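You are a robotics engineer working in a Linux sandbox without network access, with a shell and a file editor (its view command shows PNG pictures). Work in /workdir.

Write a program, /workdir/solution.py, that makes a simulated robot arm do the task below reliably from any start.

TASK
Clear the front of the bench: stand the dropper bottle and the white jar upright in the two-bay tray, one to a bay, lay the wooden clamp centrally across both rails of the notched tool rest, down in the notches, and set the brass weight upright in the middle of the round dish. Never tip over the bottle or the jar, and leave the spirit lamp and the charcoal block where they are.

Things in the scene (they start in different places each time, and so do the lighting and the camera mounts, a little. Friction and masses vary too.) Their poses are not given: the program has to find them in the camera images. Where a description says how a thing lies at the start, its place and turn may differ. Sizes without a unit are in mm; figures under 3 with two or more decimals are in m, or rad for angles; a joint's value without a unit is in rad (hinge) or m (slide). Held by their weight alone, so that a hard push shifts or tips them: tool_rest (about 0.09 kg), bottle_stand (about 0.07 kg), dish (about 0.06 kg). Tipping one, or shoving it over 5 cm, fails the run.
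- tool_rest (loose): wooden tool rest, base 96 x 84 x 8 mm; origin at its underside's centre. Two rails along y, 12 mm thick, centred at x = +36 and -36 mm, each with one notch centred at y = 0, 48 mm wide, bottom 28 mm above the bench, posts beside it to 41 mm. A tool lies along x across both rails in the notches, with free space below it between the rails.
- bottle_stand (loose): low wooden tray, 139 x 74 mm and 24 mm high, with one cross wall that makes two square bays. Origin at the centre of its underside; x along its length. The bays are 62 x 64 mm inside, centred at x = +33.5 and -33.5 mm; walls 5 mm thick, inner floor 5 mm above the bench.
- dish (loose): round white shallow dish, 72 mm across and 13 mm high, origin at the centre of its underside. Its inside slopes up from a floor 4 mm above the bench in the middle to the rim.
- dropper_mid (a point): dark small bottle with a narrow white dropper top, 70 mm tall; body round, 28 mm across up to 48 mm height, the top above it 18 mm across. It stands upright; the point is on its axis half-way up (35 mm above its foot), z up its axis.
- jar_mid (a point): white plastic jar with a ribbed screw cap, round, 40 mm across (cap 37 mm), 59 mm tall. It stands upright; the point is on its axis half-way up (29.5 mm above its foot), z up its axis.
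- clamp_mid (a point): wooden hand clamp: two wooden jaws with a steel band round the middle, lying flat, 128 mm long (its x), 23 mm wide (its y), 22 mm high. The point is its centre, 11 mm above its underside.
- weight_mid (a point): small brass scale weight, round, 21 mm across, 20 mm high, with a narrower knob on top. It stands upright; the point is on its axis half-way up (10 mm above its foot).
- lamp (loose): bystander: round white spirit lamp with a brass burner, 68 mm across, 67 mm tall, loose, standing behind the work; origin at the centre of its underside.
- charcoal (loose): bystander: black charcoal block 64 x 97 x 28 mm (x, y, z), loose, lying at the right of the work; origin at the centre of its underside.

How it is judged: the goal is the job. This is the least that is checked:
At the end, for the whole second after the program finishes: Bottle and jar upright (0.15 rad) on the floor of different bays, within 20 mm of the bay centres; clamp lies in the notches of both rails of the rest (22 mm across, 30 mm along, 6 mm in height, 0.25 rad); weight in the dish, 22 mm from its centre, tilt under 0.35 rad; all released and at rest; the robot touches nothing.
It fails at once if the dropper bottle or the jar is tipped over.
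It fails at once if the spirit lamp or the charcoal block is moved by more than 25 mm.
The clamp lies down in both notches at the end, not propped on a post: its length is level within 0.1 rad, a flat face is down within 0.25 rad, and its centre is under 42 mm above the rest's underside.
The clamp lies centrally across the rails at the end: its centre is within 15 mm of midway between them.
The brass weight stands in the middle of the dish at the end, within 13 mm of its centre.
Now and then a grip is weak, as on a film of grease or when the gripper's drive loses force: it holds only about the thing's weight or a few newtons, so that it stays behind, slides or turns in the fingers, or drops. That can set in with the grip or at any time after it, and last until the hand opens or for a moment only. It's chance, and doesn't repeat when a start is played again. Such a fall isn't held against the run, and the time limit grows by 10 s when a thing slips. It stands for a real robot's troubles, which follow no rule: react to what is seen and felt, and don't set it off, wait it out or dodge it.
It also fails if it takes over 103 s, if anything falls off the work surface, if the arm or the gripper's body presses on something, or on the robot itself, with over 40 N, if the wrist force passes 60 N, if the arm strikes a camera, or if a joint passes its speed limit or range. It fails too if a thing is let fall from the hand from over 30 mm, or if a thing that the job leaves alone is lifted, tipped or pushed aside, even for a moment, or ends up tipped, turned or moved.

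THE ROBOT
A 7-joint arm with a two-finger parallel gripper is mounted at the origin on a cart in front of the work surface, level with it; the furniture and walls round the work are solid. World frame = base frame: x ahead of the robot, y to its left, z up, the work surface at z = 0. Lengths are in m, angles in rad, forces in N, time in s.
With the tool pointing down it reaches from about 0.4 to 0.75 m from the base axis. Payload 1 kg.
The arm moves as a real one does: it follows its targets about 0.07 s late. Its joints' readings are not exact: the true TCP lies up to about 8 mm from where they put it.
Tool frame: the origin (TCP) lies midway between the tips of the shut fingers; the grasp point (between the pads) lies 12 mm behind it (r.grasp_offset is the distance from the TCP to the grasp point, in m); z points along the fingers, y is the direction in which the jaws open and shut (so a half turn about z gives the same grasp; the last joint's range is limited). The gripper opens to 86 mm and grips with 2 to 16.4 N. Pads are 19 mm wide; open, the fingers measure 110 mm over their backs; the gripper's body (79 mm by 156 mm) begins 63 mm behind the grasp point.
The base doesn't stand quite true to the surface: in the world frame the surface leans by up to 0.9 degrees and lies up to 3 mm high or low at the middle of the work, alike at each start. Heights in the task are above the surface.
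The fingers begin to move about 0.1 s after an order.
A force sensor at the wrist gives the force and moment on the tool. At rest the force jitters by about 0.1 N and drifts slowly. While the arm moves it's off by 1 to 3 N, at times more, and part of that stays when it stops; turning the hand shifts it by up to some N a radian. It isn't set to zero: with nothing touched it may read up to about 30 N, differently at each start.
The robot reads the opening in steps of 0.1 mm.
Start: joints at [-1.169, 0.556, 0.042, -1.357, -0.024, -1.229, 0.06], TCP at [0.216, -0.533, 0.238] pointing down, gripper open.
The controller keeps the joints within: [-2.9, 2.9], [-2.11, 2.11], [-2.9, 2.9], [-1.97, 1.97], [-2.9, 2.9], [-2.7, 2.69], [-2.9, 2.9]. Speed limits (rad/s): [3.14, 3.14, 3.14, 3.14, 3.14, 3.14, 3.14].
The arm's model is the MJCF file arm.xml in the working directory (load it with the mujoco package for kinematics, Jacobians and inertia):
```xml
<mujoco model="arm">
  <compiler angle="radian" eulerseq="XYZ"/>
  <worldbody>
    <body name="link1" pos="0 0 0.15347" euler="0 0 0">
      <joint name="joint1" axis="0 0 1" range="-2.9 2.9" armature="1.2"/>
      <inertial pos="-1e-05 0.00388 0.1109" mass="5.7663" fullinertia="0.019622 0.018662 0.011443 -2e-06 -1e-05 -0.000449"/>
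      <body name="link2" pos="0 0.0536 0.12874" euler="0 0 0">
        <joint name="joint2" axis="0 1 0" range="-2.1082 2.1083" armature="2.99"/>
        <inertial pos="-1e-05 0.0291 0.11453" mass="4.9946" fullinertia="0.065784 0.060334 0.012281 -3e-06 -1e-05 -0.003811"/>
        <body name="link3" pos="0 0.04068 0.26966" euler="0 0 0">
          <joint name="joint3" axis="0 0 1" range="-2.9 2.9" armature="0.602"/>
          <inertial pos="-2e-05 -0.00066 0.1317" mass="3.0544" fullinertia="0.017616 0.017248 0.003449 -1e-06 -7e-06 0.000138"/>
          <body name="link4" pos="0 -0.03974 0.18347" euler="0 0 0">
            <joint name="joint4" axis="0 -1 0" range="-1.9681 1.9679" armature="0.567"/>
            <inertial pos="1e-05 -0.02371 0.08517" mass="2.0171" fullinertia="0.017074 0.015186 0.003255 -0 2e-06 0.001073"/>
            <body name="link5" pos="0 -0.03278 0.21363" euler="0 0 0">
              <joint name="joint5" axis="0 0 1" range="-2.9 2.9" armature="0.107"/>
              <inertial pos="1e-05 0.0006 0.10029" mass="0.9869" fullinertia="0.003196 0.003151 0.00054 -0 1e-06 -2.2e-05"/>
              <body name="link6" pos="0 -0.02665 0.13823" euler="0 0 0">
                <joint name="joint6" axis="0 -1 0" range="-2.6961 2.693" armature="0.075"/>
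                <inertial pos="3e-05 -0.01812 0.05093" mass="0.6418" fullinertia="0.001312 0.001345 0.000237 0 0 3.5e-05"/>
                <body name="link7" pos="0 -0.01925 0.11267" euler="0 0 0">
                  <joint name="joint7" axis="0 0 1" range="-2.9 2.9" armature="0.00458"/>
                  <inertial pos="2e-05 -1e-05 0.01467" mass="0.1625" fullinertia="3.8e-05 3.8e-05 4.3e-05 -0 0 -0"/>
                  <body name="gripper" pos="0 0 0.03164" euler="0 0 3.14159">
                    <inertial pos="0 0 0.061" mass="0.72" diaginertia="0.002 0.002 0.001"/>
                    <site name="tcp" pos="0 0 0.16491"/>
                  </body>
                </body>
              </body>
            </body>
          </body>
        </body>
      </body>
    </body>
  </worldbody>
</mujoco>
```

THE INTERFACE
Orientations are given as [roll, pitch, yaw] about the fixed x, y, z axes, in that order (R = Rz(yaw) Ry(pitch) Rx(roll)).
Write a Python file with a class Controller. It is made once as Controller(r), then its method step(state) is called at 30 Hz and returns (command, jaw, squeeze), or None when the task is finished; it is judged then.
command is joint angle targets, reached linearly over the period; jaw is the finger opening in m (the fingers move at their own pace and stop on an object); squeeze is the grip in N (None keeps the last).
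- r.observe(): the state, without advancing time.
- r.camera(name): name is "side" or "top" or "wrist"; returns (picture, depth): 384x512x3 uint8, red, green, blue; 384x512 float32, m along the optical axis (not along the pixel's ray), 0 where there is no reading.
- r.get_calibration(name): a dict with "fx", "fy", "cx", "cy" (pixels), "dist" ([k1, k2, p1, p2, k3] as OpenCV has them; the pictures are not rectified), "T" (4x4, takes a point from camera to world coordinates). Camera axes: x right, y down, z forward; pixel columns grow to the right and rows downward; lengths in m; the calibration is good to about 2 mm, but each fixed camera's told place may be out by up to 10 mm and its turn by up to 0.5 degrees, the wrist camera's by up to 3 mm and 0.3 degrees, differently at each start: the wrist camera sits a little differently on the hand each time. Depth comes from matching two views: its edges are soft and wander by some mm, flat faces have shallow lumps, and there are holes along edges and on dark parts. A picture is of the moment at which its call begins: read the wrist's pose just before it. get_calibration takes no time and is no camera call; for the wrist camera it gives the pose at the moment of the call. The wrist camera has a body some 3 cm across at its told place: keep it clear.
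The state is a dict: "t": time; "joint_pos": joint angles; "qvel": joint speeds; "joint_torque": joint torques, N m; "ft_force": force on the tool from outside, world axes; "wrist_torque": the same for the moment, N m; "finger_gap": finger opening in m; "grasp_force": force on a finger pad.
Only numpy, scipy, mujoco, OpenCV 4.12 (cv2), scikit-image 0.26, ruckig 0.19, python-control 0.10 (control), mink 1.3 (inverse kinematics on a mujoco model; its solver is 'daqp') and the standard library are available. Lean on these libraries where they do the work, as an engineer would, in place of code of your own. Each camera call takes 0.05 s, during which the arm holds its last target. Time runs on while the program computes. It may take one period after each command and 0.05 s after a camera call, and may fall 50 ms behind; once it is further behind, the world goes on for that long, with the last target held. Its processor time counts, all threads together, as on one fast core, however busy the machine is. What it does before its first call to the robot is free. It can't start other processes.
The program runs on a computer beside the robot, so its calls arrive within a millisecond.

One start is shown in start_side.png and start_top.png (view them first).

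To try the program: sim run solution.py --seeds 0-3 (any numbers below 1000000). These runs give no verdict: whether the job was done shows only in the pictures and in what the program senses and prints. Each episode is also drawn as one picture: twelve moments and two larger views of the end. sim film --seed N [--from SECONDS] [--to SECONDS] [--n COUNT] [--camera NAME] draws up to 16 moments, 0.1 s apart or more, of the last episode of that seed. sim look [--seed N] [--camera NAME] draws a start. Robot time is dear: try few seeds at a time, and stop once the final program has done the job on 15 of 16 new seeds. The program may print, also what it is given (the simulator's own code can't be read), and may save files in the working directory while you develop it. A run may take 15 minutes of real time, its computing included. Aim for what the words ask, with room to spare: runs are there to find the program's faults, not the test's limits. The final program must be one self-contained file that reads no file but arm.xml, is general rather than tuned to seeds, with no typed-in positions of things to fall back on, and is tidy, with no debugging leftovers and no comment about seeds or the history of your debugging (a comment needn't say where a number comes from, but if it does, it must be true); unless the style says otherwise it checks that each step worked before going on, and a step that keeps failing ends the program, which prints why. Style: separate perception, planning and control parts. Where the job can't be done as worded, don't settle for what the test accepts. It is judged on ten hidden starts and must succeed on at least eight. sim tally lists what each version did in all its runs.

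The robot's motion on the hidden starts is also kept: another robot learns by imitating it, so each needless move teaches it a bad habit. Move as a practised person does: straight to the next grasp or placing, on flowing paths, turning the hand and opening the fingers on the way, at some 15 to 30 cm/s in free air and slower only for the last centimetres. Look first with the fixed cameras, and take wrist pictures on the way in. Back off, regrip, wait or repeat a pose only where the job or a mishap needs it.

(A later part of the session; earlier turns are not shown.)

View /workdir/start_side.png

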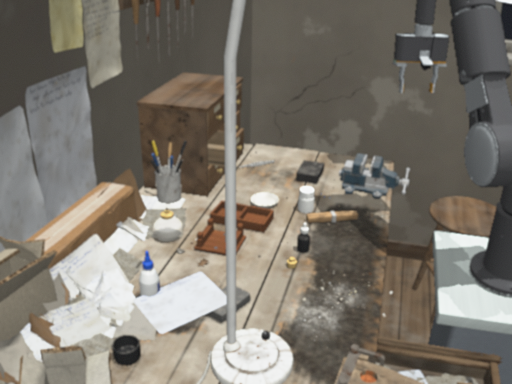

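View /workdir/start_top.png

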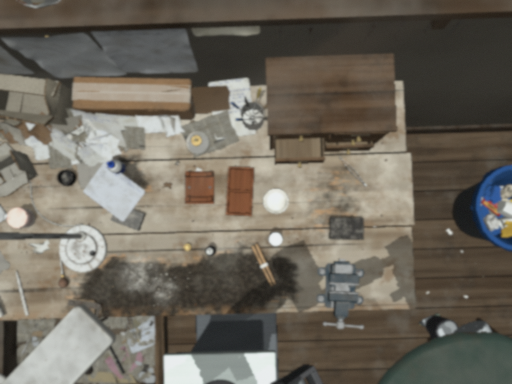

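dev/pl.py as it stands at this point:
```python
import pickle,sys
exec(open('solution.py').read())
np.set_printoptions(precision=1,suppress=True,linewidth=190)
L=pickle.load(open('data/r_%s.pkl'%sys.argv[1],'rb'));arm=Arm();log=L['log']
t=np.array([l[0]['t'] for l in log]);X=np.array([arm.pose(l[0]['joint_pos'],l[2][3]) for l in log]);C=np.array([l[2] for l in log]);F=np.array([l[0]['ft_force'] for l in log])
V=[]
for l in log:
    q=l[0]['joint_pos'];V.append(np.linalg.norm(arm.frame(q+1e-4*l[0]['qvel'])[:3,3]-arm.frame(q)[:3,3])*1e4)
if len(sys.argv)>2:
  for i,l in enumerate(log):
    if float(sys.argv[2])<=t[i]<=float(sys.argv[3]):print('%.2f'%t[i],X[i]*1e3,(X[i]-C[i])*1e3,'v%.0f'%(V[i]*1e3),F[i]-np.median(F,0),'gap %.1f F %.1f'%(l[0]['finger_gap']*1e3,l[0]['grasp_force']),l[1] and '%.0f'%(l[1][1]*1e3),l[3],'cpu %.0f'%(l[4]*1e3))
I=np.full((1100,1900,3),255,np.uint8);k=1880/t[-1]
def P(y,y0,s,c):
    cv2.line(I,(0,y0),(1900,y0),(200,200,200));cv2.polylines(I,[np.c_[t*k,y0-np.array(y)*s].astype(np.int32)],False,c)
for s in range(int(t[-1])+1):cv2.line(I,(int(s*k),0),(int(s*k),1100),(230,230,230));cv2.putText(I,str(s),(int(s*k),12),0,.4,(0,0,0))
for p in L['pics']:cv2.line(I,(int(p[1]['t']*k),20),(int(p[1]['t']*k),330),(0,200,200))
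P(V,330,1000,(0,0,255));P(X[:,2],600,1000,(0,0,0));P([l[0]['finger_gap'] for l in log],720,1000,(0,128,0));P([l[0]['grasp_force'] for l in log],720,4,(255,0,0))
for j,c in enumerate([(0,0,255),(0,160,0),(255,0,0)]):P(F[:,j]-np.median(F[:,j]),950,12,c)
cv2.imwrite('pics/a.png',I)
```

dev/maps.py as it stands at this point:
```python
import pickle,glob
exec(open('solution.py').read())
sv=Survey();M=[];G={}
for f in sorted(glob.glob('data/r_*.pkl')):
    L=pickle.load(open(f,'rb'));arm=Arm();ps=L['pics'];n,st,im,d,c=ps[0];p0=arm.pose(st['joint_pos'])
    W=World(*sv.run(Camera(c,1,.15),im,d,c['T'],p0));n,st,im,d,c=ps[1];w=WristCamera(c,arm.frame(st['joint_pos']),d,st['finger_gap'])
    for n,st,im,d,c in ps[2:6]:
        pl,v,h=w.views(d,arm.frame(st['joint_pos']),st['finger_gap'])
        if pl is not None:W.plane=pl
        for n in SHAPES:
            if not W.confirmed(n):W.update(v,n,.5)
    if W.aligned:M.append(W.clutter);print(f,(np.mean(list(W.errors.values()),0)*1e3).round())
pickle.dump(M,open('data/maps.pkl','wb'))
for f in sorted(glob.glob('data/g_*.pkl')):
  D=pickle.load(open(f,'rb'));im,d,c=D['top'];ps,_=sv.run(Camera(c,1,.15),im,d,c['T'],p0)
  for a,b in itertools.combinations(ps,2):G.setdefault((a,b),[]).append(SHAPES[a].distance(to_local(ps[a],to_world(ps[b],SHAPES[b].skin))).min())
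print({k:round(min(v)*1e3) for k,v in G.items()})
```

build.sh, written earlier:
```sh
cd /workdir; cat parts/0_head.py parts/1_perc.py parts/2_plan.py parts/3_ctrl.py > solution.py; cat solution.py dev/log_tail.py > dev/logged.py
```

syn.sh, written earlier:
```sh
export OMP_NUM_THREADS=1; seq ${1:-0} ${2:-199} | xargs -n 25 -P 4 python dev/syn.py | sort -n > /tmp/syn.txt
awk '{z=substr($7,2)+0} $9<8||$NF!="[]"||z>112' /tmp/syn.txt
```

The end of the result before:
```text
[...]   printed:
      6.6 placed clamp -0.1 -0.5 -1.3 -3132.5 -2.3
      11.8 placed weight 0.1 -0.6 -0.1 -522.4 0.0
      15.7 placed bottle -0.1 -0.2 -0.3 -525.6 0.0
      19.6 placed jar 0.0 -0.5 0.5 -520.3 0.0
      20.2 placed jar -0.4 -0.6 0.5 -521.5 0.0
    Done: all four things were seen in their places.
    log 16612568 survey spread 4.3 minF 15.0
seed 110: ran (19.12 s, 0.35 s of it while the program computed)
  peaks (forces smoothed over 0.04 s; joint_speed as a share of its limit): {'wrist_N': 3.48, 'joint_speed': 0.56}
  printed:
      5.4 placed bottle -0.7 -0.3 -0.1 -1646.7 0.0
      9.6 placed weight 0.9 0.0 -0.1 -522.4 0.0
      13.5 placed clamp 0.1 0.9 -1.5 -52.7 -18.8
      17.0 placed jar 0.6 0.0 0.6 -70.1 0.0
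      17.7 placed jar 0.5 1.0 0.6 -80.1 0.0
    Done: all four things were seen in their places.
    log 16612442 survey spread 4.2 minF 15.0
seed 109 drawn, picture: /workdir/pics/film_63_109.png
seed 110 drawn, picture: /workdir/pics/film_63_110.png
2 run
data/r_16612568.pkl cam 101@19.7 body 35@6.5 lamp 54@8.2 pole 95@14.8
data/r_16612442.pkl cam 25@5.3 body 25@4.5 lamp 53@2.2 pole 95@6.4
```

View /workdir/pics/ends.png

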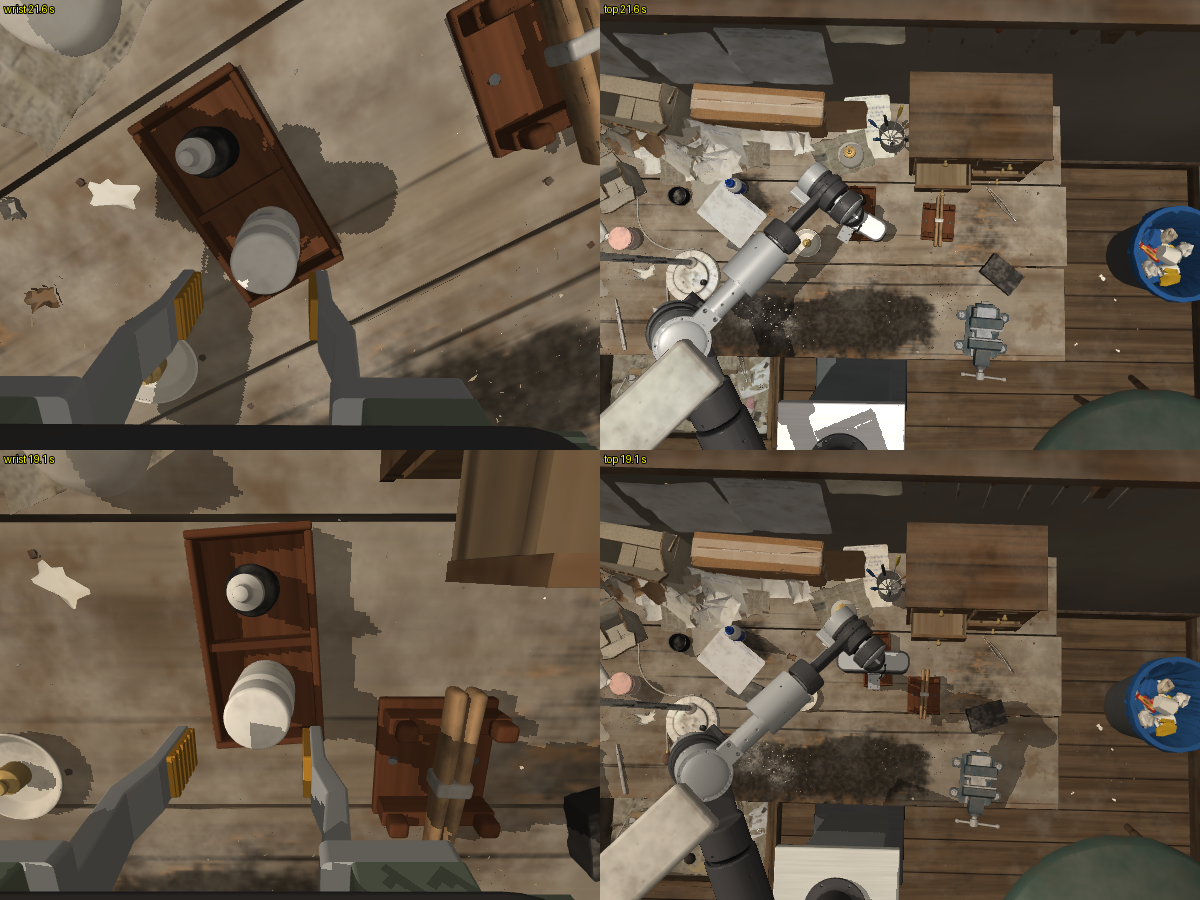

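```bash
cd /workdir && cat > /tmp/c8.py <<'E'
import pickle,glob
exec(open('solution.py').read())
np.set_printoptions(precision=2,suppress=True,linewidth=190)
L=pickle.load(open('data/r_16612568.pkl','rb'));n,st,im,d,c=L['pics'][0];arm=Arm();q=st['joint_pos'];arm.start(q);pose=arm.pose(q)
W=World(*Survey().run(Camera(c,1,.15),im,d,c['T'],pose));n,st,im,d,c=L['pics'][1];w=WristCamera(c,arm.frame(st['joint_pos']),d,st['finger_gap']);print(w.mount[:3,3]*1e3);P=Planner(W,arm,w.mount[:3,3])
print(P.order(pose),P.next_transfer('clamp',pose[3]));o=W.others('clamp')
for p in (0,.13,-.13,.25,-.25):
      g=P.grip('clamp',p,((0,.003),(0,.0035)))
      for nm,ps in (('take',W.poses['clamp']),('put',P.seat('clamp'))):
        h=hand_for(P.facings('clamp',ps),g);oo=dict(o)
        if nm=='put':del oo['rest']
        cr=P.crowding(oo);out=P.outline([P.opening('clamp',nm=='put')])
        print(p,nm,h[:,3],cr(h,out),'body',cr(h,out[:91]),'cam',cr(h,P.body[-9:]),'fing',cr(h,out[len(P.body):]),[arm.reaches(x) for x in h])
i,j=Grid.cells(P.seat('clamp'));np.set_printoptions(precision=0);print(W.clutter[i+14:i+32,j-28:j+28:4]*1e3)
E
python /tmp/c8.py
```

```text
[ 72.19 -20.51 146.35]
['clamp', 'weight', 'bottle', 'jar'] Transfer(name='clamp', yaw_from=np.float64(-0.3141592653589793), yaw_to=np.float64(-3.141592653589793), grip=array([ 0.  , -0.  , -0.13]), cost=np.float64(0.49517128610127004), stage=None)
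0 take [-0.31] [0.03] body [0.] cam [0.] fing [0.03] [True]
0 put [-3.14  0.  ] [ 0.11 12.61] body [0.11 0.11] cam [ 0.   12.61] fing [0. 0.] [True, True]
0.13 take [-0.31] [0.03] body [0.] cam [0.] fing [0.03] [True]
0.13 put [-3.14  0.  ] [1.11 0.41] body [0.41 0.  ] cam [0.   0.41] fing [0. 0.] [True, True]
-0.13 take [-0.31] [0.03] body [0.] cam [0.] fing [0.03] [True]
-0.13 put [-3.14  0.  ] [ 0.   12.61] body [0.   0.41] cam [ 0.   12.61] fing [0. 0.] [True, True]
0.25 take [-0.31] [0.03] body [0.] cam [0.] fing [0.03] [False]
0.25 put [-3.14  0.  ] [12.61  0.  ] body [1.11 0.  ] cam [0. 0.] fing [0. 0.] [True, True]
-0.25 take [-0.31] [0.03] body [0.] cam [0.] fing [0.03] [True]
-0.25 put [-3.14  0.  ] [ 0.   12.61] body [0.   1.11] cam [ 0.   12.61] fing [0. 0.] [True, True]
[[  0.   0.   0.   0.   0.   0.   0.   0.   0.   0.   0.   0.   0.   0.]
 [  0.   0.   0.   0.   0.   0.   0.   0.   0.   0.   0.   0.   0.   0.]
 [  0.   0.   0.   0.   0.   0.   0.   0.   0.   0.   0.   0.   0.   0.]
 [  0.   0.   0.   0.   0.   0.   0.   0.   0.   0.   0.   0.   0.   0.]
 [  0.   0.   0.   0.   0.   0.   0.   0.   0.   0.   0.   0.   0.   0.]
 [  0.   0.   0.   0.   0.   0.   0.   0.   0.   0.   0.   0.   0.   0.]
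 [  0.   0.   0.   0.   0.   0.   0.  30.   9.   0.   0.   0.   0.   0.]
 [  0.   0.  15.   0.  19.   0.  10. 156. 156.  11.  12. 147.  27.   0.]
 [  0.   0.  35. 151. 156.  27. 156. 156. 156. 156. 148. 147. 146.   0.]
 [  0.   0. 150. 151. 156. 156. 156. 156. 156. 156. 148. 147. 146.   0.]
 [  0.   8. 150. 151. 156. 156. 156. 156. 156. 156. 148. 147.  28.   0.]
 [  0.  14.  34. 151. 156. 156. 156. 156. 156. 156. 148. 148.  19.   0.]
 [  0.  15. 150. 151. 156. 156. 156. 156. 156. 156. 148. 148.  16.   0.]
 [  0.  12. 150. 151. 156. 156. 156. 156. 156. 156. 148. 148.  21.   0.]
 [  0.   0. 150. 151. 156. 156. 156. 156. 156. 156. 153. 158. 158.   0.]
 [  0.   0. 163. 163. 157. 156. 156. 157. 157. 196. 201. 201. 174.   0.]
 [  0.   0. 208. 211. 205. 179. 160. 202. 202. 213. 213. 226. 226.   0.]
 [  0.   0. 225. 218. 211. 213. 213. 217. 217. 213. 226. 226. 226.   0.]]
```

```bash
cd /workdir && python dev/pl.py 16612442 1.6 3.3 | cut -c1-125 | awk 'NR%2'; sed -n '/^class Path/,/def seat/p' solution.py; sed -n '/^class Glide/,/^class Controller/p' solution.py; awk 'length>120{print FNR": "length}' solution.py
```

```text
1.62 [  326.7  -314.5   171.1 -1408.5    17.8] [ -9.8 -20.   -0.1  26.8  10.5] v244 [-0.8 -1.1  1.1] gap 50.0 F 0.0 50 None c
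1.69 [  333.9  -300.4   167.4 -1424.1    16.9] [-11.4 -22.7   0.4  29.2  10.6] v244 [-1.4 -0.4  0. ] gap 50.0 F 0.0 50 None c
1.81 [  345.5  -276.    160.9 -1441.5    17.2] [ -9.  -15.2  -1.7  29.9  11.9] v252 [-2.8 -0.2 -0.2] gap 50.0 F 0.0 50 None c
1.88 [  351.8  -268.    159.6 -1462.8    11.1] [-13.3 -21.6   0.8  23.9   6.6] v102 [-0.4 -3.   2.1] gap 50.0 F 0.0 50 None c
1.94 [  357.5  -254.7   155.9 -1485.5    11.8] [-20.4 -22.7   1.   16.5   8.1] v304 [-3.3 -1.5  0.3] gap 50.0 F 0.0 50 None c
2.01 [  371.8  -238.4   151.5 -1495.1    11.8] [-18.8 -20.8   0.7  22.1   8.9] v331 [ 1.  -1.3 -0.3] gap 50.0 F 0.0 50 None c
2.08 [  382.3  -223.    149.2 -1514.     10. ] [-18.7 -19.5   3.7  18.1   7.9] v245 [-1.2 -0.4  0.6] gap 50.0 F 0.0 50 None c
2.14 [  393.6  -210.5   145.6 -1530.1     4.6] [-14.8 -20.3   7.5  16.2   3.3] v271 [ 0.3 -2.4  0.6] gap 50.0 F 0.0 50 None c
2.21 [  403.1  -196.2   139.3 -1541.2     4.5] [-12.  -18.9  12.7  18.9   3.9] v270 [-0.2 -1.3  0.3] gap 50.0 F 0.0 50 None c
2.33 [  416.1  -174.1   124.6 -1546.5     7.7] [-2.4 -3.7 11.9 21.6  7.6] v212 [-0.4  2.2 -0.9] gap 50.0 F 0.0 50 None cpu 0
2.39 [  419.1  -172.    116.7 -1557.1    -0.6] [ 0.2 -2.6 17.3 13.5 -0.6] v147 [ 0.3 -2.3  0.8] gap 50.0 F 0.0 50 None cpu 0
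2.46 [  418.9  -169.6   103.8 -1563.2    -0.5] [ 0.1 -0.2 18.   7.6 -0.5] v234 [-0.7 -2.2  0.5] gap 50.0 F 0.0 50 None cpu 0
2.52 [  419.7  -167.7    89.8 -1563.3     2.7] [ 0.9  1.7 17.5  7.5  2.7] v193 [ 0.2 -1.6  0. ] gap 50.0 F 0.0 50 None cpu 0
2.59 [  418.8  -169.2    76.7 -1566.3     0.1] [ 0.1  0.2 17.9  4.4  0.1] v205 [-0.5 -2.   0.5] gap 50.0 F 0.0 50 None cpu 0
2.66 [  419.   -168.     62.9 -1565.8     1.2] [ 0.2  1.4 17.5  5.   1.2] v208 [ 0.1 -0.9 -0.1] gap 50.0 F 0.0 50 None cpu 0
2.73 [  419.8  -166.8    49.4 -1564.5     1.9] [ 1.1  2.7 15.   6.3  1.9] v200 [-1.  -1.5  0.3] gap 50.0 F 0.0 50 None cpu 0
2.79 [  419.4  -166.8    36.8 -1565.4     2.7] [0.6 2.7 9.  5.4 2.7] v169 [-0.  -1.6 -1.1] gap 50.0 F 0.0 50 None cpu 1
2.86 [  418.9  -166.8    27.9 -1566.6     3.7] [0.1 2.6 3.8 4.2 3.7] v96 [-0.6 -1.5 -1.4] gap 50.0 F 0.0 50 None cpu 0
2.92 [  419.1  -167.     23.2 -1566.      2.6] [0.3 2.4 1.3 4.8 2.6] v50 [-0.  -1.  -0.3] gap 50.0 F 0.0 50 None cpu 0
2.99 [  418.9  -167.7    20.7 -1566.5     1.1] [ 0.2  1.7 -0.2  4.3  1.1] v33 [-0.4 -1.7 -0.6] gap 50.0 F 0.0 0 None cpu 0
3.06 [  418.4  -168.5    19.4 -1568.     -0. ] [-0.4  0.9 -1.3  2.7 -0. ] v18 [-0.6 -1.8 -0.3] gap 50.0 F 0.0 0 None cpu 0
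3.12 [  418.1  -169.     19.  -1569.     -0.5] [-0.7  0.4 -1.8  1.8 -0.5] v5 [-0.5 -1.6  0.3] gap 47.9 F 0.0 0 None cpu 0
3.19 [  418.   -169.2    19.  -1569.3    -0.9] [-0.8  0.2 -1.7  1.5 -0.9] v2 [-0.5 -1.6  0.2] gap 38.7 F 0.0 0 None cpu 0
3.26 [  418.   -169.3    18.9 -1569.8    -1. ] [-0.8  0.1 -1.8  1.  -1. ] v7 [-0.7 -1.6  0.4] gap 27.9 F 16.0 0 None cpu 1
class Path:
    """A line through poses, with its corners rounded and the time at which each pose along it is due."""
    CRUISE = 0.25
    TOUCH = 0.06            # speed over the last centimetre
    ACCELERATION = 1.0
    CORNER = (0.04, 0.065)  # vertical and horizontal extent
    STRAIGHT = 0.012        # least vertical run at each end

    def __init__(self, poses, slow_end=True):
        steps = np.linalg.norm(np.diff(poses, axis=0) * POSE_METRIC, axis=1)
        along = np.r_[0, np.cumsum(steps)]
        self.length = max(along[-1], MM)
        even = np.linspace(0, self.length, int(self.length / MM) + 5)
        spacing = even[1]
        poses = np.stack([np.interp(even, along, column) for column in poses.T], 1)
        extended = np.pad(poses, ((20, 20), (0, 0)), "reflect", reflect_type="odd")     # keeps the ends in place
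        self.poses = ndimage.gaussian_filter1d(extended, 5, axis=0)[20:-20]
        bend = np.gradient(np.gradient(self.poses[:, :3], spacing, axis=0), spacing, axis=0)
        squared = np.minimum(self.CRUISE ** 2, self.ACCELERATION / (np.linalg.norm(bend, axis=1) + 1e-6))
        if slow_end:
            squared[even > self.length - 6 * MM] = self.TOUCH ** 2
        middle = np.argmin(np.linalg.norm((self.poses - (poses[0] + poses[-1]) / 2)[:, :2], axis=1))
        squared[middle::-1] = np.minimum.accumulate(squared[middle::-1])    # no spurts before or after a corner
        squared[middle:] = np.minimum.accumulate(squared[middle:])
        ramp = 2 * self.ACCELERATION * even
        squared = np.minimum(np.minimum.accumulate(squared - ramp) + ramp,
                             np.minimum.accumulate((squared + ramp)[::-1])[::-1] - ramp)
        speed = ndimage.gaussian_filter1d(np.sqrt(squared), 4, mode="nearest")
        self.times = np.r_[0, np.cumsum(spacing / speed[1:])]

    def at(self, time):
        return np.array([np.interp(time, self.times, column) for column in self.poses.T])

    @classmethod
    def arch(cls, start, goal, floor):
        """The poses of the lowest arch from start to goal that stays above `floor`, a function of poses."""
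        distance = np.linalg.norm(((goal - start) * POSE_METRIC)[[0, 1, 3, 4]])
        if distance < 3 * MM:
            return np.array([start, goal])
        shares = np.linspace(0, 1, int(distance / (8 * MM)) + 3)
        lowest = floor(start + shares[:, None] * (goal - start))
        ends = np.array([start[2], goal[2]])
        rise = min(cls.CORNER[0], 0.01 + distance / 2)
        run = min(cls.CORNER[1] / distance, 0.5)
        in_the_open = ends > lowest[[0, -1]] + 2 * MM
        tops = np.where(in_the_open, ends, np.maximum(ends + cls.STRAIGHT + rise, lowest[[0, -1]] + 0.5 * rise))
        tops = np.maximum(tops, min(tops.max(), tops.min() + 0.1 * distance))
        t = np.linspace(0, 1, 25)[:, None]
        while True:
            corners = np.array([[0, tops[0]], [1, tops[1]]])
            pieces = []
            for corner, other, end in zip(corners, corners[::-1], ends):
                foot = np.array([corner[0], max(end, corner[1] - rise)])
                curve = (1 - t) ** 2 * foot + 2 * t * (1 - t) * corner + t ** 2 * (corner + run * (other - corner))
                pieces.append(np.vstack([[corner[0], end], curve]))
            share, height = np.vstack([pieces[0], pieces[1][::-1]]).T
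            probes = np.clip(shares, min(3 * MM / distance, 0.5), max(1 - 3 * MM / distance, 0.5))
            short = lowest - np.interp(probes, share, height)
            worst = short.argmax()
            if short[worst] < MM:
                break
            nearness = np.clip([1.6 - 2 * shares[worst], 2 * shares[worst] - 0.4], 0, 1)
            tops += min(short[worst], 0.01) * nearness / nearness.max()
        poses = start + share[:, None] * (goal - start)
        poses[:, 2] = height
        return poses


def facing(name, pose, yaw):
    """The same attitude of a thing, described with the yaw closest to the given one."""
    if SHAPES[name].on_end(pose):
        return np.r_[pose[:3], yaw, abs(pose[4])]
    flips = round((yaw - pose[3]) / np.pi)
    return np.r_[pose[:3], pose[3] + flips * np.pi, pose[4] * (-1) ** flips]


@dataclass
class Transfer:
    """How one thing is taken and put down."""
    name: str
    yaw_from: float
    yaw_to: float
    grip: np.ndarray
    cost: float
    stage: np.ndarray | None    # where it is laid on the bench, if it cannot go to its seat in one move


class Planner:
    """Chooses the order of the work, how the hand is turned at each end of a transfer, and the paths.

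    Costs are counted in m of travel.
    """
    SIDE_MARGIN = 9 * MM
    TOP_MARGIN = 9 * MM
    OVERHANG = 0.04             # clutter this far above a load's underside may hang over it
    COLLISION = 10.0
    CROWDING = ((3 * MM, 0.7), (9 * MM, 0.3), (15 * MM, 0.08), (21 * MM, 0.03))     # margin, cost
    TURN_COST = 0.04
    PITCH_COST = 0.3
    PITCHES = (0, 0.13, -0.13, 0.25, -0.25, 0.5, -0.5, np.pi / 4, -np.pi / 4)
    MAX_PITCH = 0.85
    YAW_RANGE = (-2.8, 1.6)     # about the bearing from the base; keeps the last joint within its range

    def __init__(self, world, arm, camera_place):
        self.world, self.arm = world, arm
        self.bays = {}
        across, along = np.linspace(-1, 1, 7) * BODY_HALF[0], np.linspace(-1, 1, 13) * BODY_HALF[1]
        self.body = np.vstack([lattice(across, along, [BODY_HEIGHT]),
                               lattice(across[[0, -1]], along[::2], [0.12, 0.165]),
                               lattice(*[[-0.05, 0, 0.05]] * 2, [0.22, 0.3]),
                               camera_place + lattice(*[[-0.018, 0, 0.018]] * 2, [-0.018])])

    @staticmethod
    def opening(name, releasing=False):
        return SHAPES[name].size[1] + (9 * MM if releasing else 22 * MM)

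    def outline(self, gaps, name=None, grip=None):
        """Points on the underside of the hand at each of the openings, and of what it holds."""
        sides = (np.array(gaps)[:, None] / 2 + np.array([0, 0.5, 1]) * FINGER_THICKNESS).ravel()
        parts = [self.body, lattice([-FINGER_HALF_WIDTH, 0, FINGER_HALF_WIDTH], np.r_[sides, -sides], [0, 0.04])]
        return np.vstack(parts + [self.load(name, grip)] if name else parts)

    @staticmethod
    def load(name, grip):
        """Points on a held thing."""
        return to_world(holding(np.zeros(5), grip), SHAPES[name].skin[:250])

    def floor(self, heights, hands, outline):
        """For each pose of the hand, the lowest height of the TCP at which the outline clears the map."""
        points = to_world(hands, outline)
        depth = heights[Grid.cells(points)] + level(self.world.plane, points) - points[..., 2]
        return hands[..., 2] + depth.max(-1)

    def route(self, start, goal, gaps, name=None, grip=None, slow_end=True):
        """A path for the hand, which may hold the named thing and have any of the given openings."""
        margin = self.SIDE_MARGIN if self.world.aligned else self.world.SURVEY_ERROR
        clutter, things = (Grid.widen(heights, margin) + self.TOP_MARGIN for heights in
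                           (self.world.padded_clutter(), self.world.heights(self.world.others(name))))
        heights, outline = np.maximum(clutter, things), self.outline(gaps, name, grip)
        way_out, way_in = (self.way_out(end, clutter, things, outline, self.load(name, grip)) if name else [end]
                           for end in (start, goal))
        arch = Path.arch(way_out[-1], way_in[-1], lambda hands: self.floor(heights, hands, outline))
        return Path(np.vstack([way_out, arch, way_in[::-1]]), slow_end)

    def way_out(self, hand, clutter, things, outline, load):
        """Poses that draw a load out, low and lengthwise, if the clutter hangs over it; else just `hand`."""
        if self.floor(clutter, hand, load) < hand[2] + self.OVERHANG:
            return [hand]
        ahead = np.array([np.cos(hand[3]), np.sin(hand[3]), 0, 0, 0])
        for distance, sign in itertools.product(np.arange(1, 25) * Grid.CELL, (-1, 1)):
            end = hand + sign * distance * ahead
            if self.floor(clutter, end, load) < hand[2] + self.OVERHANG / 2:
                slide = np.linspace(hand, end, 9)
                slide[:, 2] = max(self.floor(things, slide, outline).max(), hand[2] + self.OVERHANG / 2) + 3 * MM
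                return [hand, slide[0], slide[-1]]
        return [hand]

    def crowding(self, poses):
        """The cost of hand poses for bringing an outline close to the clutter or to the things at `poses`."""
        things = self.world.heights(poses)
        bare, padded = (np.maximum(things, clutter) for clutter in (self.world.clutter, self.world.padded_clutter()))
        layers = [(bare, 0, self.COLLISION), (bare, 3 * MM, 1.5)] + [(padded, *step) for step in self.CROWDING]
        layers = [(Grid.widen(np.where(heights > 0, heights, -1), margin) + margin / 2, cost)
                  for heights, margin, cost in layers]
        return lambda hands, outline: sum(cost * (self.floor(layer, hands, outline) > hands[:, 2])
                                          for layer, cost in layers)

    def seat(self, name):
class Glide:
    """A run along a path, whose end can be corrected on the way."""

    def __init__(self, path):
        self.path = path
        self.pose = self.start = path.poses[0]
        self.goal = path.poses[-1]
        self.clock = Smooth([1.0], [3.9], [40.0])
        self.clock.change(target_position=[path.times[-1]])
        self.shift = Smooth(*(limit / POSE_METRIC for limit in (0.12, 0.7, 8.0)))
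        self.correcting = False

    def pace(self, rate):
        """Runs at a share of the path's speed until the next correction has been made."""
        self.clock.change(max_velocity=[rate])

    def aim(self, goal):
        """Moves the end of the run. A large, late correction slows the run so that it is made in the air."""
        self.shift.change(target_position=goal - self.path.poses[-1])
        if np.hypot(*(goal - self.goal)[:2]) > 5 * MM:
            self.pace(min((self.to_cross + 0.02) / Path.CRUISE / self.shift.time_left, 1.0))
        self.goal, self.correcting = goal, True

    def brake(self):
        self.correcting = False
        self.clock.change(control_interface=ruckig.ControlInterface.Velocity, max_acceleration=[7.0], max_jerk=[150.0])
        self.shift.change(control_interface=ruckig.ControlInterface.Velocity)

    def advance(self, period):
        if self.correcting and self.shift.time_left < 0.1:
            self.pace(1.0)
            self.correcting = False
        self.clock.advance(period)
        self.shift.advance(period)
        self.pose = self.path.at(self.clock.value[0]) + self.shift.value
        return self.pose

    @property
    def crossed(self):
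        return np.hypot(*(self.pose - self.shift.value - self.start)[:2])

    @property
    def to_cross(self):
        return np.hypot(*(self.pose - self.shift.value - self.path.poses[-1])[:2])

    @property
    def time_left(self):
        return max(self.clock.time_left, self.shift.time_left)

    @property
    def done(self):
        return self.time_left <= 0


class Controller:
```

```bash
cd /workdir && grep -n "\.length" solution.py dev/*.py | grep -v "^dev/logged\|^dev/cut" ; cat > /tmp/e.py <<'E'
exec(open('dev/ed.py').read())
s=open(L).read();i=s.index("        for distance, sign in itertools.product(np.arange(1, 25)");j=s.index("        return [hand]\n\n    def crowding")
open(L,'w').write((s[:i]+'''        for distance, sign in itertools.product(np.arange(15, 75, 3) * MM, (-1, 1)):
            slide = np.linspace(hand, hand + sign * distance * ahead, 9)
            slide[:, 2] = max(self.floor(things, slide, outline).max() + 3 * MM, hand[2])
            if self.floor(clutter, slide[-1], load) < slide[-1, 2]:
                return [hand, slide[0], slide[-1]]
'''+s[j:]).replace("self.length","length"))
sub(L,"# speed over the last centimetre","# speed just before touching down")
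sub(C,"Moves the end of the run. A large, late correction slows the run so that it is made in the air.","Moves the end of the run. A large, late correction slows the run, so that it is made before the descent.")
E
python /tmp/e.py; sh dev/build.sh; awk 'length>120{print FNR": "length}' solution.py;  OMP_NUM_THREADS=1 python dev/maps.py >/dev/null; sh dev/syn.sh 0 399 >/dev/null; awk '{z=substr($7,2)+0} $9<6||/NONE/||z>125' /tmp/syn.txt; wc -l /tmp/syn.txt; sort -t v -k2 -n /tmp/syn.txt | awk '{print $5,$6}' | sort | uniq -c | tail -4
```

```text
solution.py:667:        self.length = max(along[-1], MM)
solution.py:668:        even = np.linspace(0, self.length, int(self.length / MM) + 5)
solution.py:676:            squared[even > self.length - 6 * MM] = self.TOUCH ** 2
dev/inj_d1.py:635:        self.length = max(along[-1], MM)
dev/inj_d1.py:636:        even = np.linspace(0, self.length, int(self.length / MM) + 5)
dev/inj_d1.py:641:        curvature = np.linalg.norm(bend, axis=1) * (np.minimum(even, self.length - even) > 12 * MM)
dev/inj_d1.py:644:            squared[even > self.length - 6 * MM] = self.TOUCH ** 2
dev/inj_d2.py:635:        self.length = max(along[-1], MM)
dev/inj_d2.py:636:        even = np.linspace(0, self.length, int(self.length / MM) + 5)
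dev/inj_d2.py:641:        curvature = np.linalg.norm(bend, axis=1) * (np.minimum(even, self.length - even) > 12 * MM)
dev/inj_d2.py:644:            squared[even > self.length - 6 * MM] = self.TOUCH ** 2
dev/inj_d3.py:635:        self.length = max(along[-1], MM)
dev/inj_d3.py:636:        even = np.linspace(0, self.length, int(self.length / MM) + 5)
dev/inj_d3.py:641:        curvature = np.linalg.norm(bend, axis=1) * (np.minimum(even, self.length - even) > 12 * MM)
dev/inj_d3.py:644:            squared[even > self.length - 6 * MM] = self.TOUCH ** 2
dev/inj_drop.py:605:        self.length = max(along[-1], MM)
dev/inj_drop.py:606:        even = np.linspace(0, self.length, int(self.length / MM) + 5)
dev/inj_drop.py:611:        curvature = np.linalg.norm(bend, axis=1) * (np.minimum(even, self.length - even) > 12 * MM)
dev/inj_drop.py:614:            squared[even > self.length - 6 * MM] = self.TOUCH ** 2
dev/inj_stay.py:634:        self.length = max(along[-1], MM)
dev/inj_stay.py:635:        even = np.linspace(0, self.length, int(self.length / MM) + 5)
dev/inj_stay.py:640:        curvature = np.linalg.norm(bend, axis=1) * (np.minimum(even, self.length - even) > 12 * MM)
dev/inj_stay.py:643:            squared[even > self.length - 6 * MM] = self.TOUCH ** 2
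1 plan 0.26 T16.7 v2.2 e0.0 z169 clear 11 load tray jar 1 ['cla -0.4>-0.0 l0.13 c1.24 [ 0.402 -0.191]>[ 0.618 -0.143]']
36 plan 0.31 T0.1 v0.0 e0.0 z0 clear 9000 ['clamp NONE [ 0.407 -0.177] [ 0.619 -0.151]']
59 plan 0.40 T14.9 v2.0 e0.0 z92 clear 3 fing rest clamp 0 ['cla 0.4>0.0 l-0.25 c0.59 [ 0.428 -0.099]>[ 0.501 -0.17 ]', 'wei 0.8>0.0 l0.50 c0.49 [ 0.378 -0.208]>[ 0.624 -0.215]']
75 plan 0.25 T15.6 v1.8 e0.0 z92 clear 5 body vise clamp 0 ['cla -0.0>0.1 l-0.25 c0.59 [ 0.383 -0.239]>[ 0.51  -0.086]']
94 plan 0.34 T18.9 v2.0 e0.0 z234 clear 11 load bottle weight 1 ['jar -1.3>-1.3 l0.25 c0.68 [ 0.443 -0.035]>[ 0.666 -0.136]']
115 plan 0.28 T13.9 v1.9 e0.0 z86 clear 4 fing rest clamp 0 []
134 plan 0.30 T15.8 v1.7 e0.0 z145 clear 10 fing bottle clamp 0 []
166 plan 0.25 T14.8 v2.1 e0.0 z96 clear -1 body vise clamp 0 ['cla -0.1>0.2 l0.00 c1.17 [ 0.379 -0.238]>[ 0.522 -0.13 ]']
170 plan 0.48 T15.3 v2.2 e0.0 z92 clear 3 body vise clamp 0 ['cla -0.3>0.1 l-0.13 c0.54 [ 0.382 -0.23 ]>[0.543 0.069]', 'wei 0.0>0.0 l0.25 c0.59 [ 0.425 -0.138]>[ 0.622 -0.225]']
176 plan 0.34 T15.4 v1.7 e0.0 z124 clear 3 fing tray clamp 0 ['cla 0.1>-0.1 l0.00 c3.77 [ 0.463 -0.092]>[ 0.594 -0.163]']
200 plan 0.55 T14.8 v1.8 e0.0 z108 clear 5 body knob bottle 1 ['bot 0.3>0.0 l0.25 c1.33 [ 0.437 -0.205]>[ 0.631 -0.191]']
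224 plan 0.42 T15.1 v1.6 e0.0 z96 clear 5 body vise clamp 0 ['cla 0.3>-0.1 l-0.13 c1.26 [ 0.382 -0.239]>[0.536 0.096]']
230 plan 0.23 T16.0 v2.1 e0.0 z142 clear 8 body knob bottle 0 ['cla -0.4>-0.1 l0.13 c2.71 [ 0.413 -0.127]>[ 0.62 -0.23]']
234 plan 0.20 T15.1 v1.8 e0.0 z90 clear 2 body vise clamp 0 ['cla -0.2>0.2 l0.25 c0.65 [ 0.395 -0.235]>[ 0.603 -0.229]']
308 plan 0.42 T12.3 v1.7 e0.0 z90 clear 13 fing bottle weight 0 ['clamp NONE [ 0.458 -0.094] [0.633 0.11 ]']
336 plan 0.28 T11.5 v1.7 e0.0 z105 clear 9 load bottle jar 1 ['clamp NONE [ 0.406 -0.003] [ 0.602 -0.218]']
342 plan 0.41 T19.1 v2.2 e0.0 z139 clear 12 fing bottle clamp 0 ['cla -0.0>-3.0 l-0.79 c1.33 [ 0.444 -0.097]>[ 0.645 -0.131]']
394 plan 0.21 T16.0 v2.0 e0.0 z168 clear 10 load tray jar 1 ['cla -0.2>0.1 l0.13 c1.21 [ 0.441 -0.026]>[ 0.615 -0.148]']
397 plan 0.32 T12.0 v1.8 e0.0 z83 clear 10 load jar weight 1 ['clamp NONE [0.406 0.01 ] [ 0.615 -0.171]']
398 plan 0.30 T15.1 v1.9 e0.0 z90 clear 3 body vise clamp 0 ['cla -0.3>0.1 l-0.25 c0.61 [ 0.393 -0.239]>[0.506 0.104]']
400 /tmp/syn.txt
     45 v2.1 e0.0
     43 v2.2 e0.0
     12 v2.3 e0.0
      3 v2.5 e0.0
```

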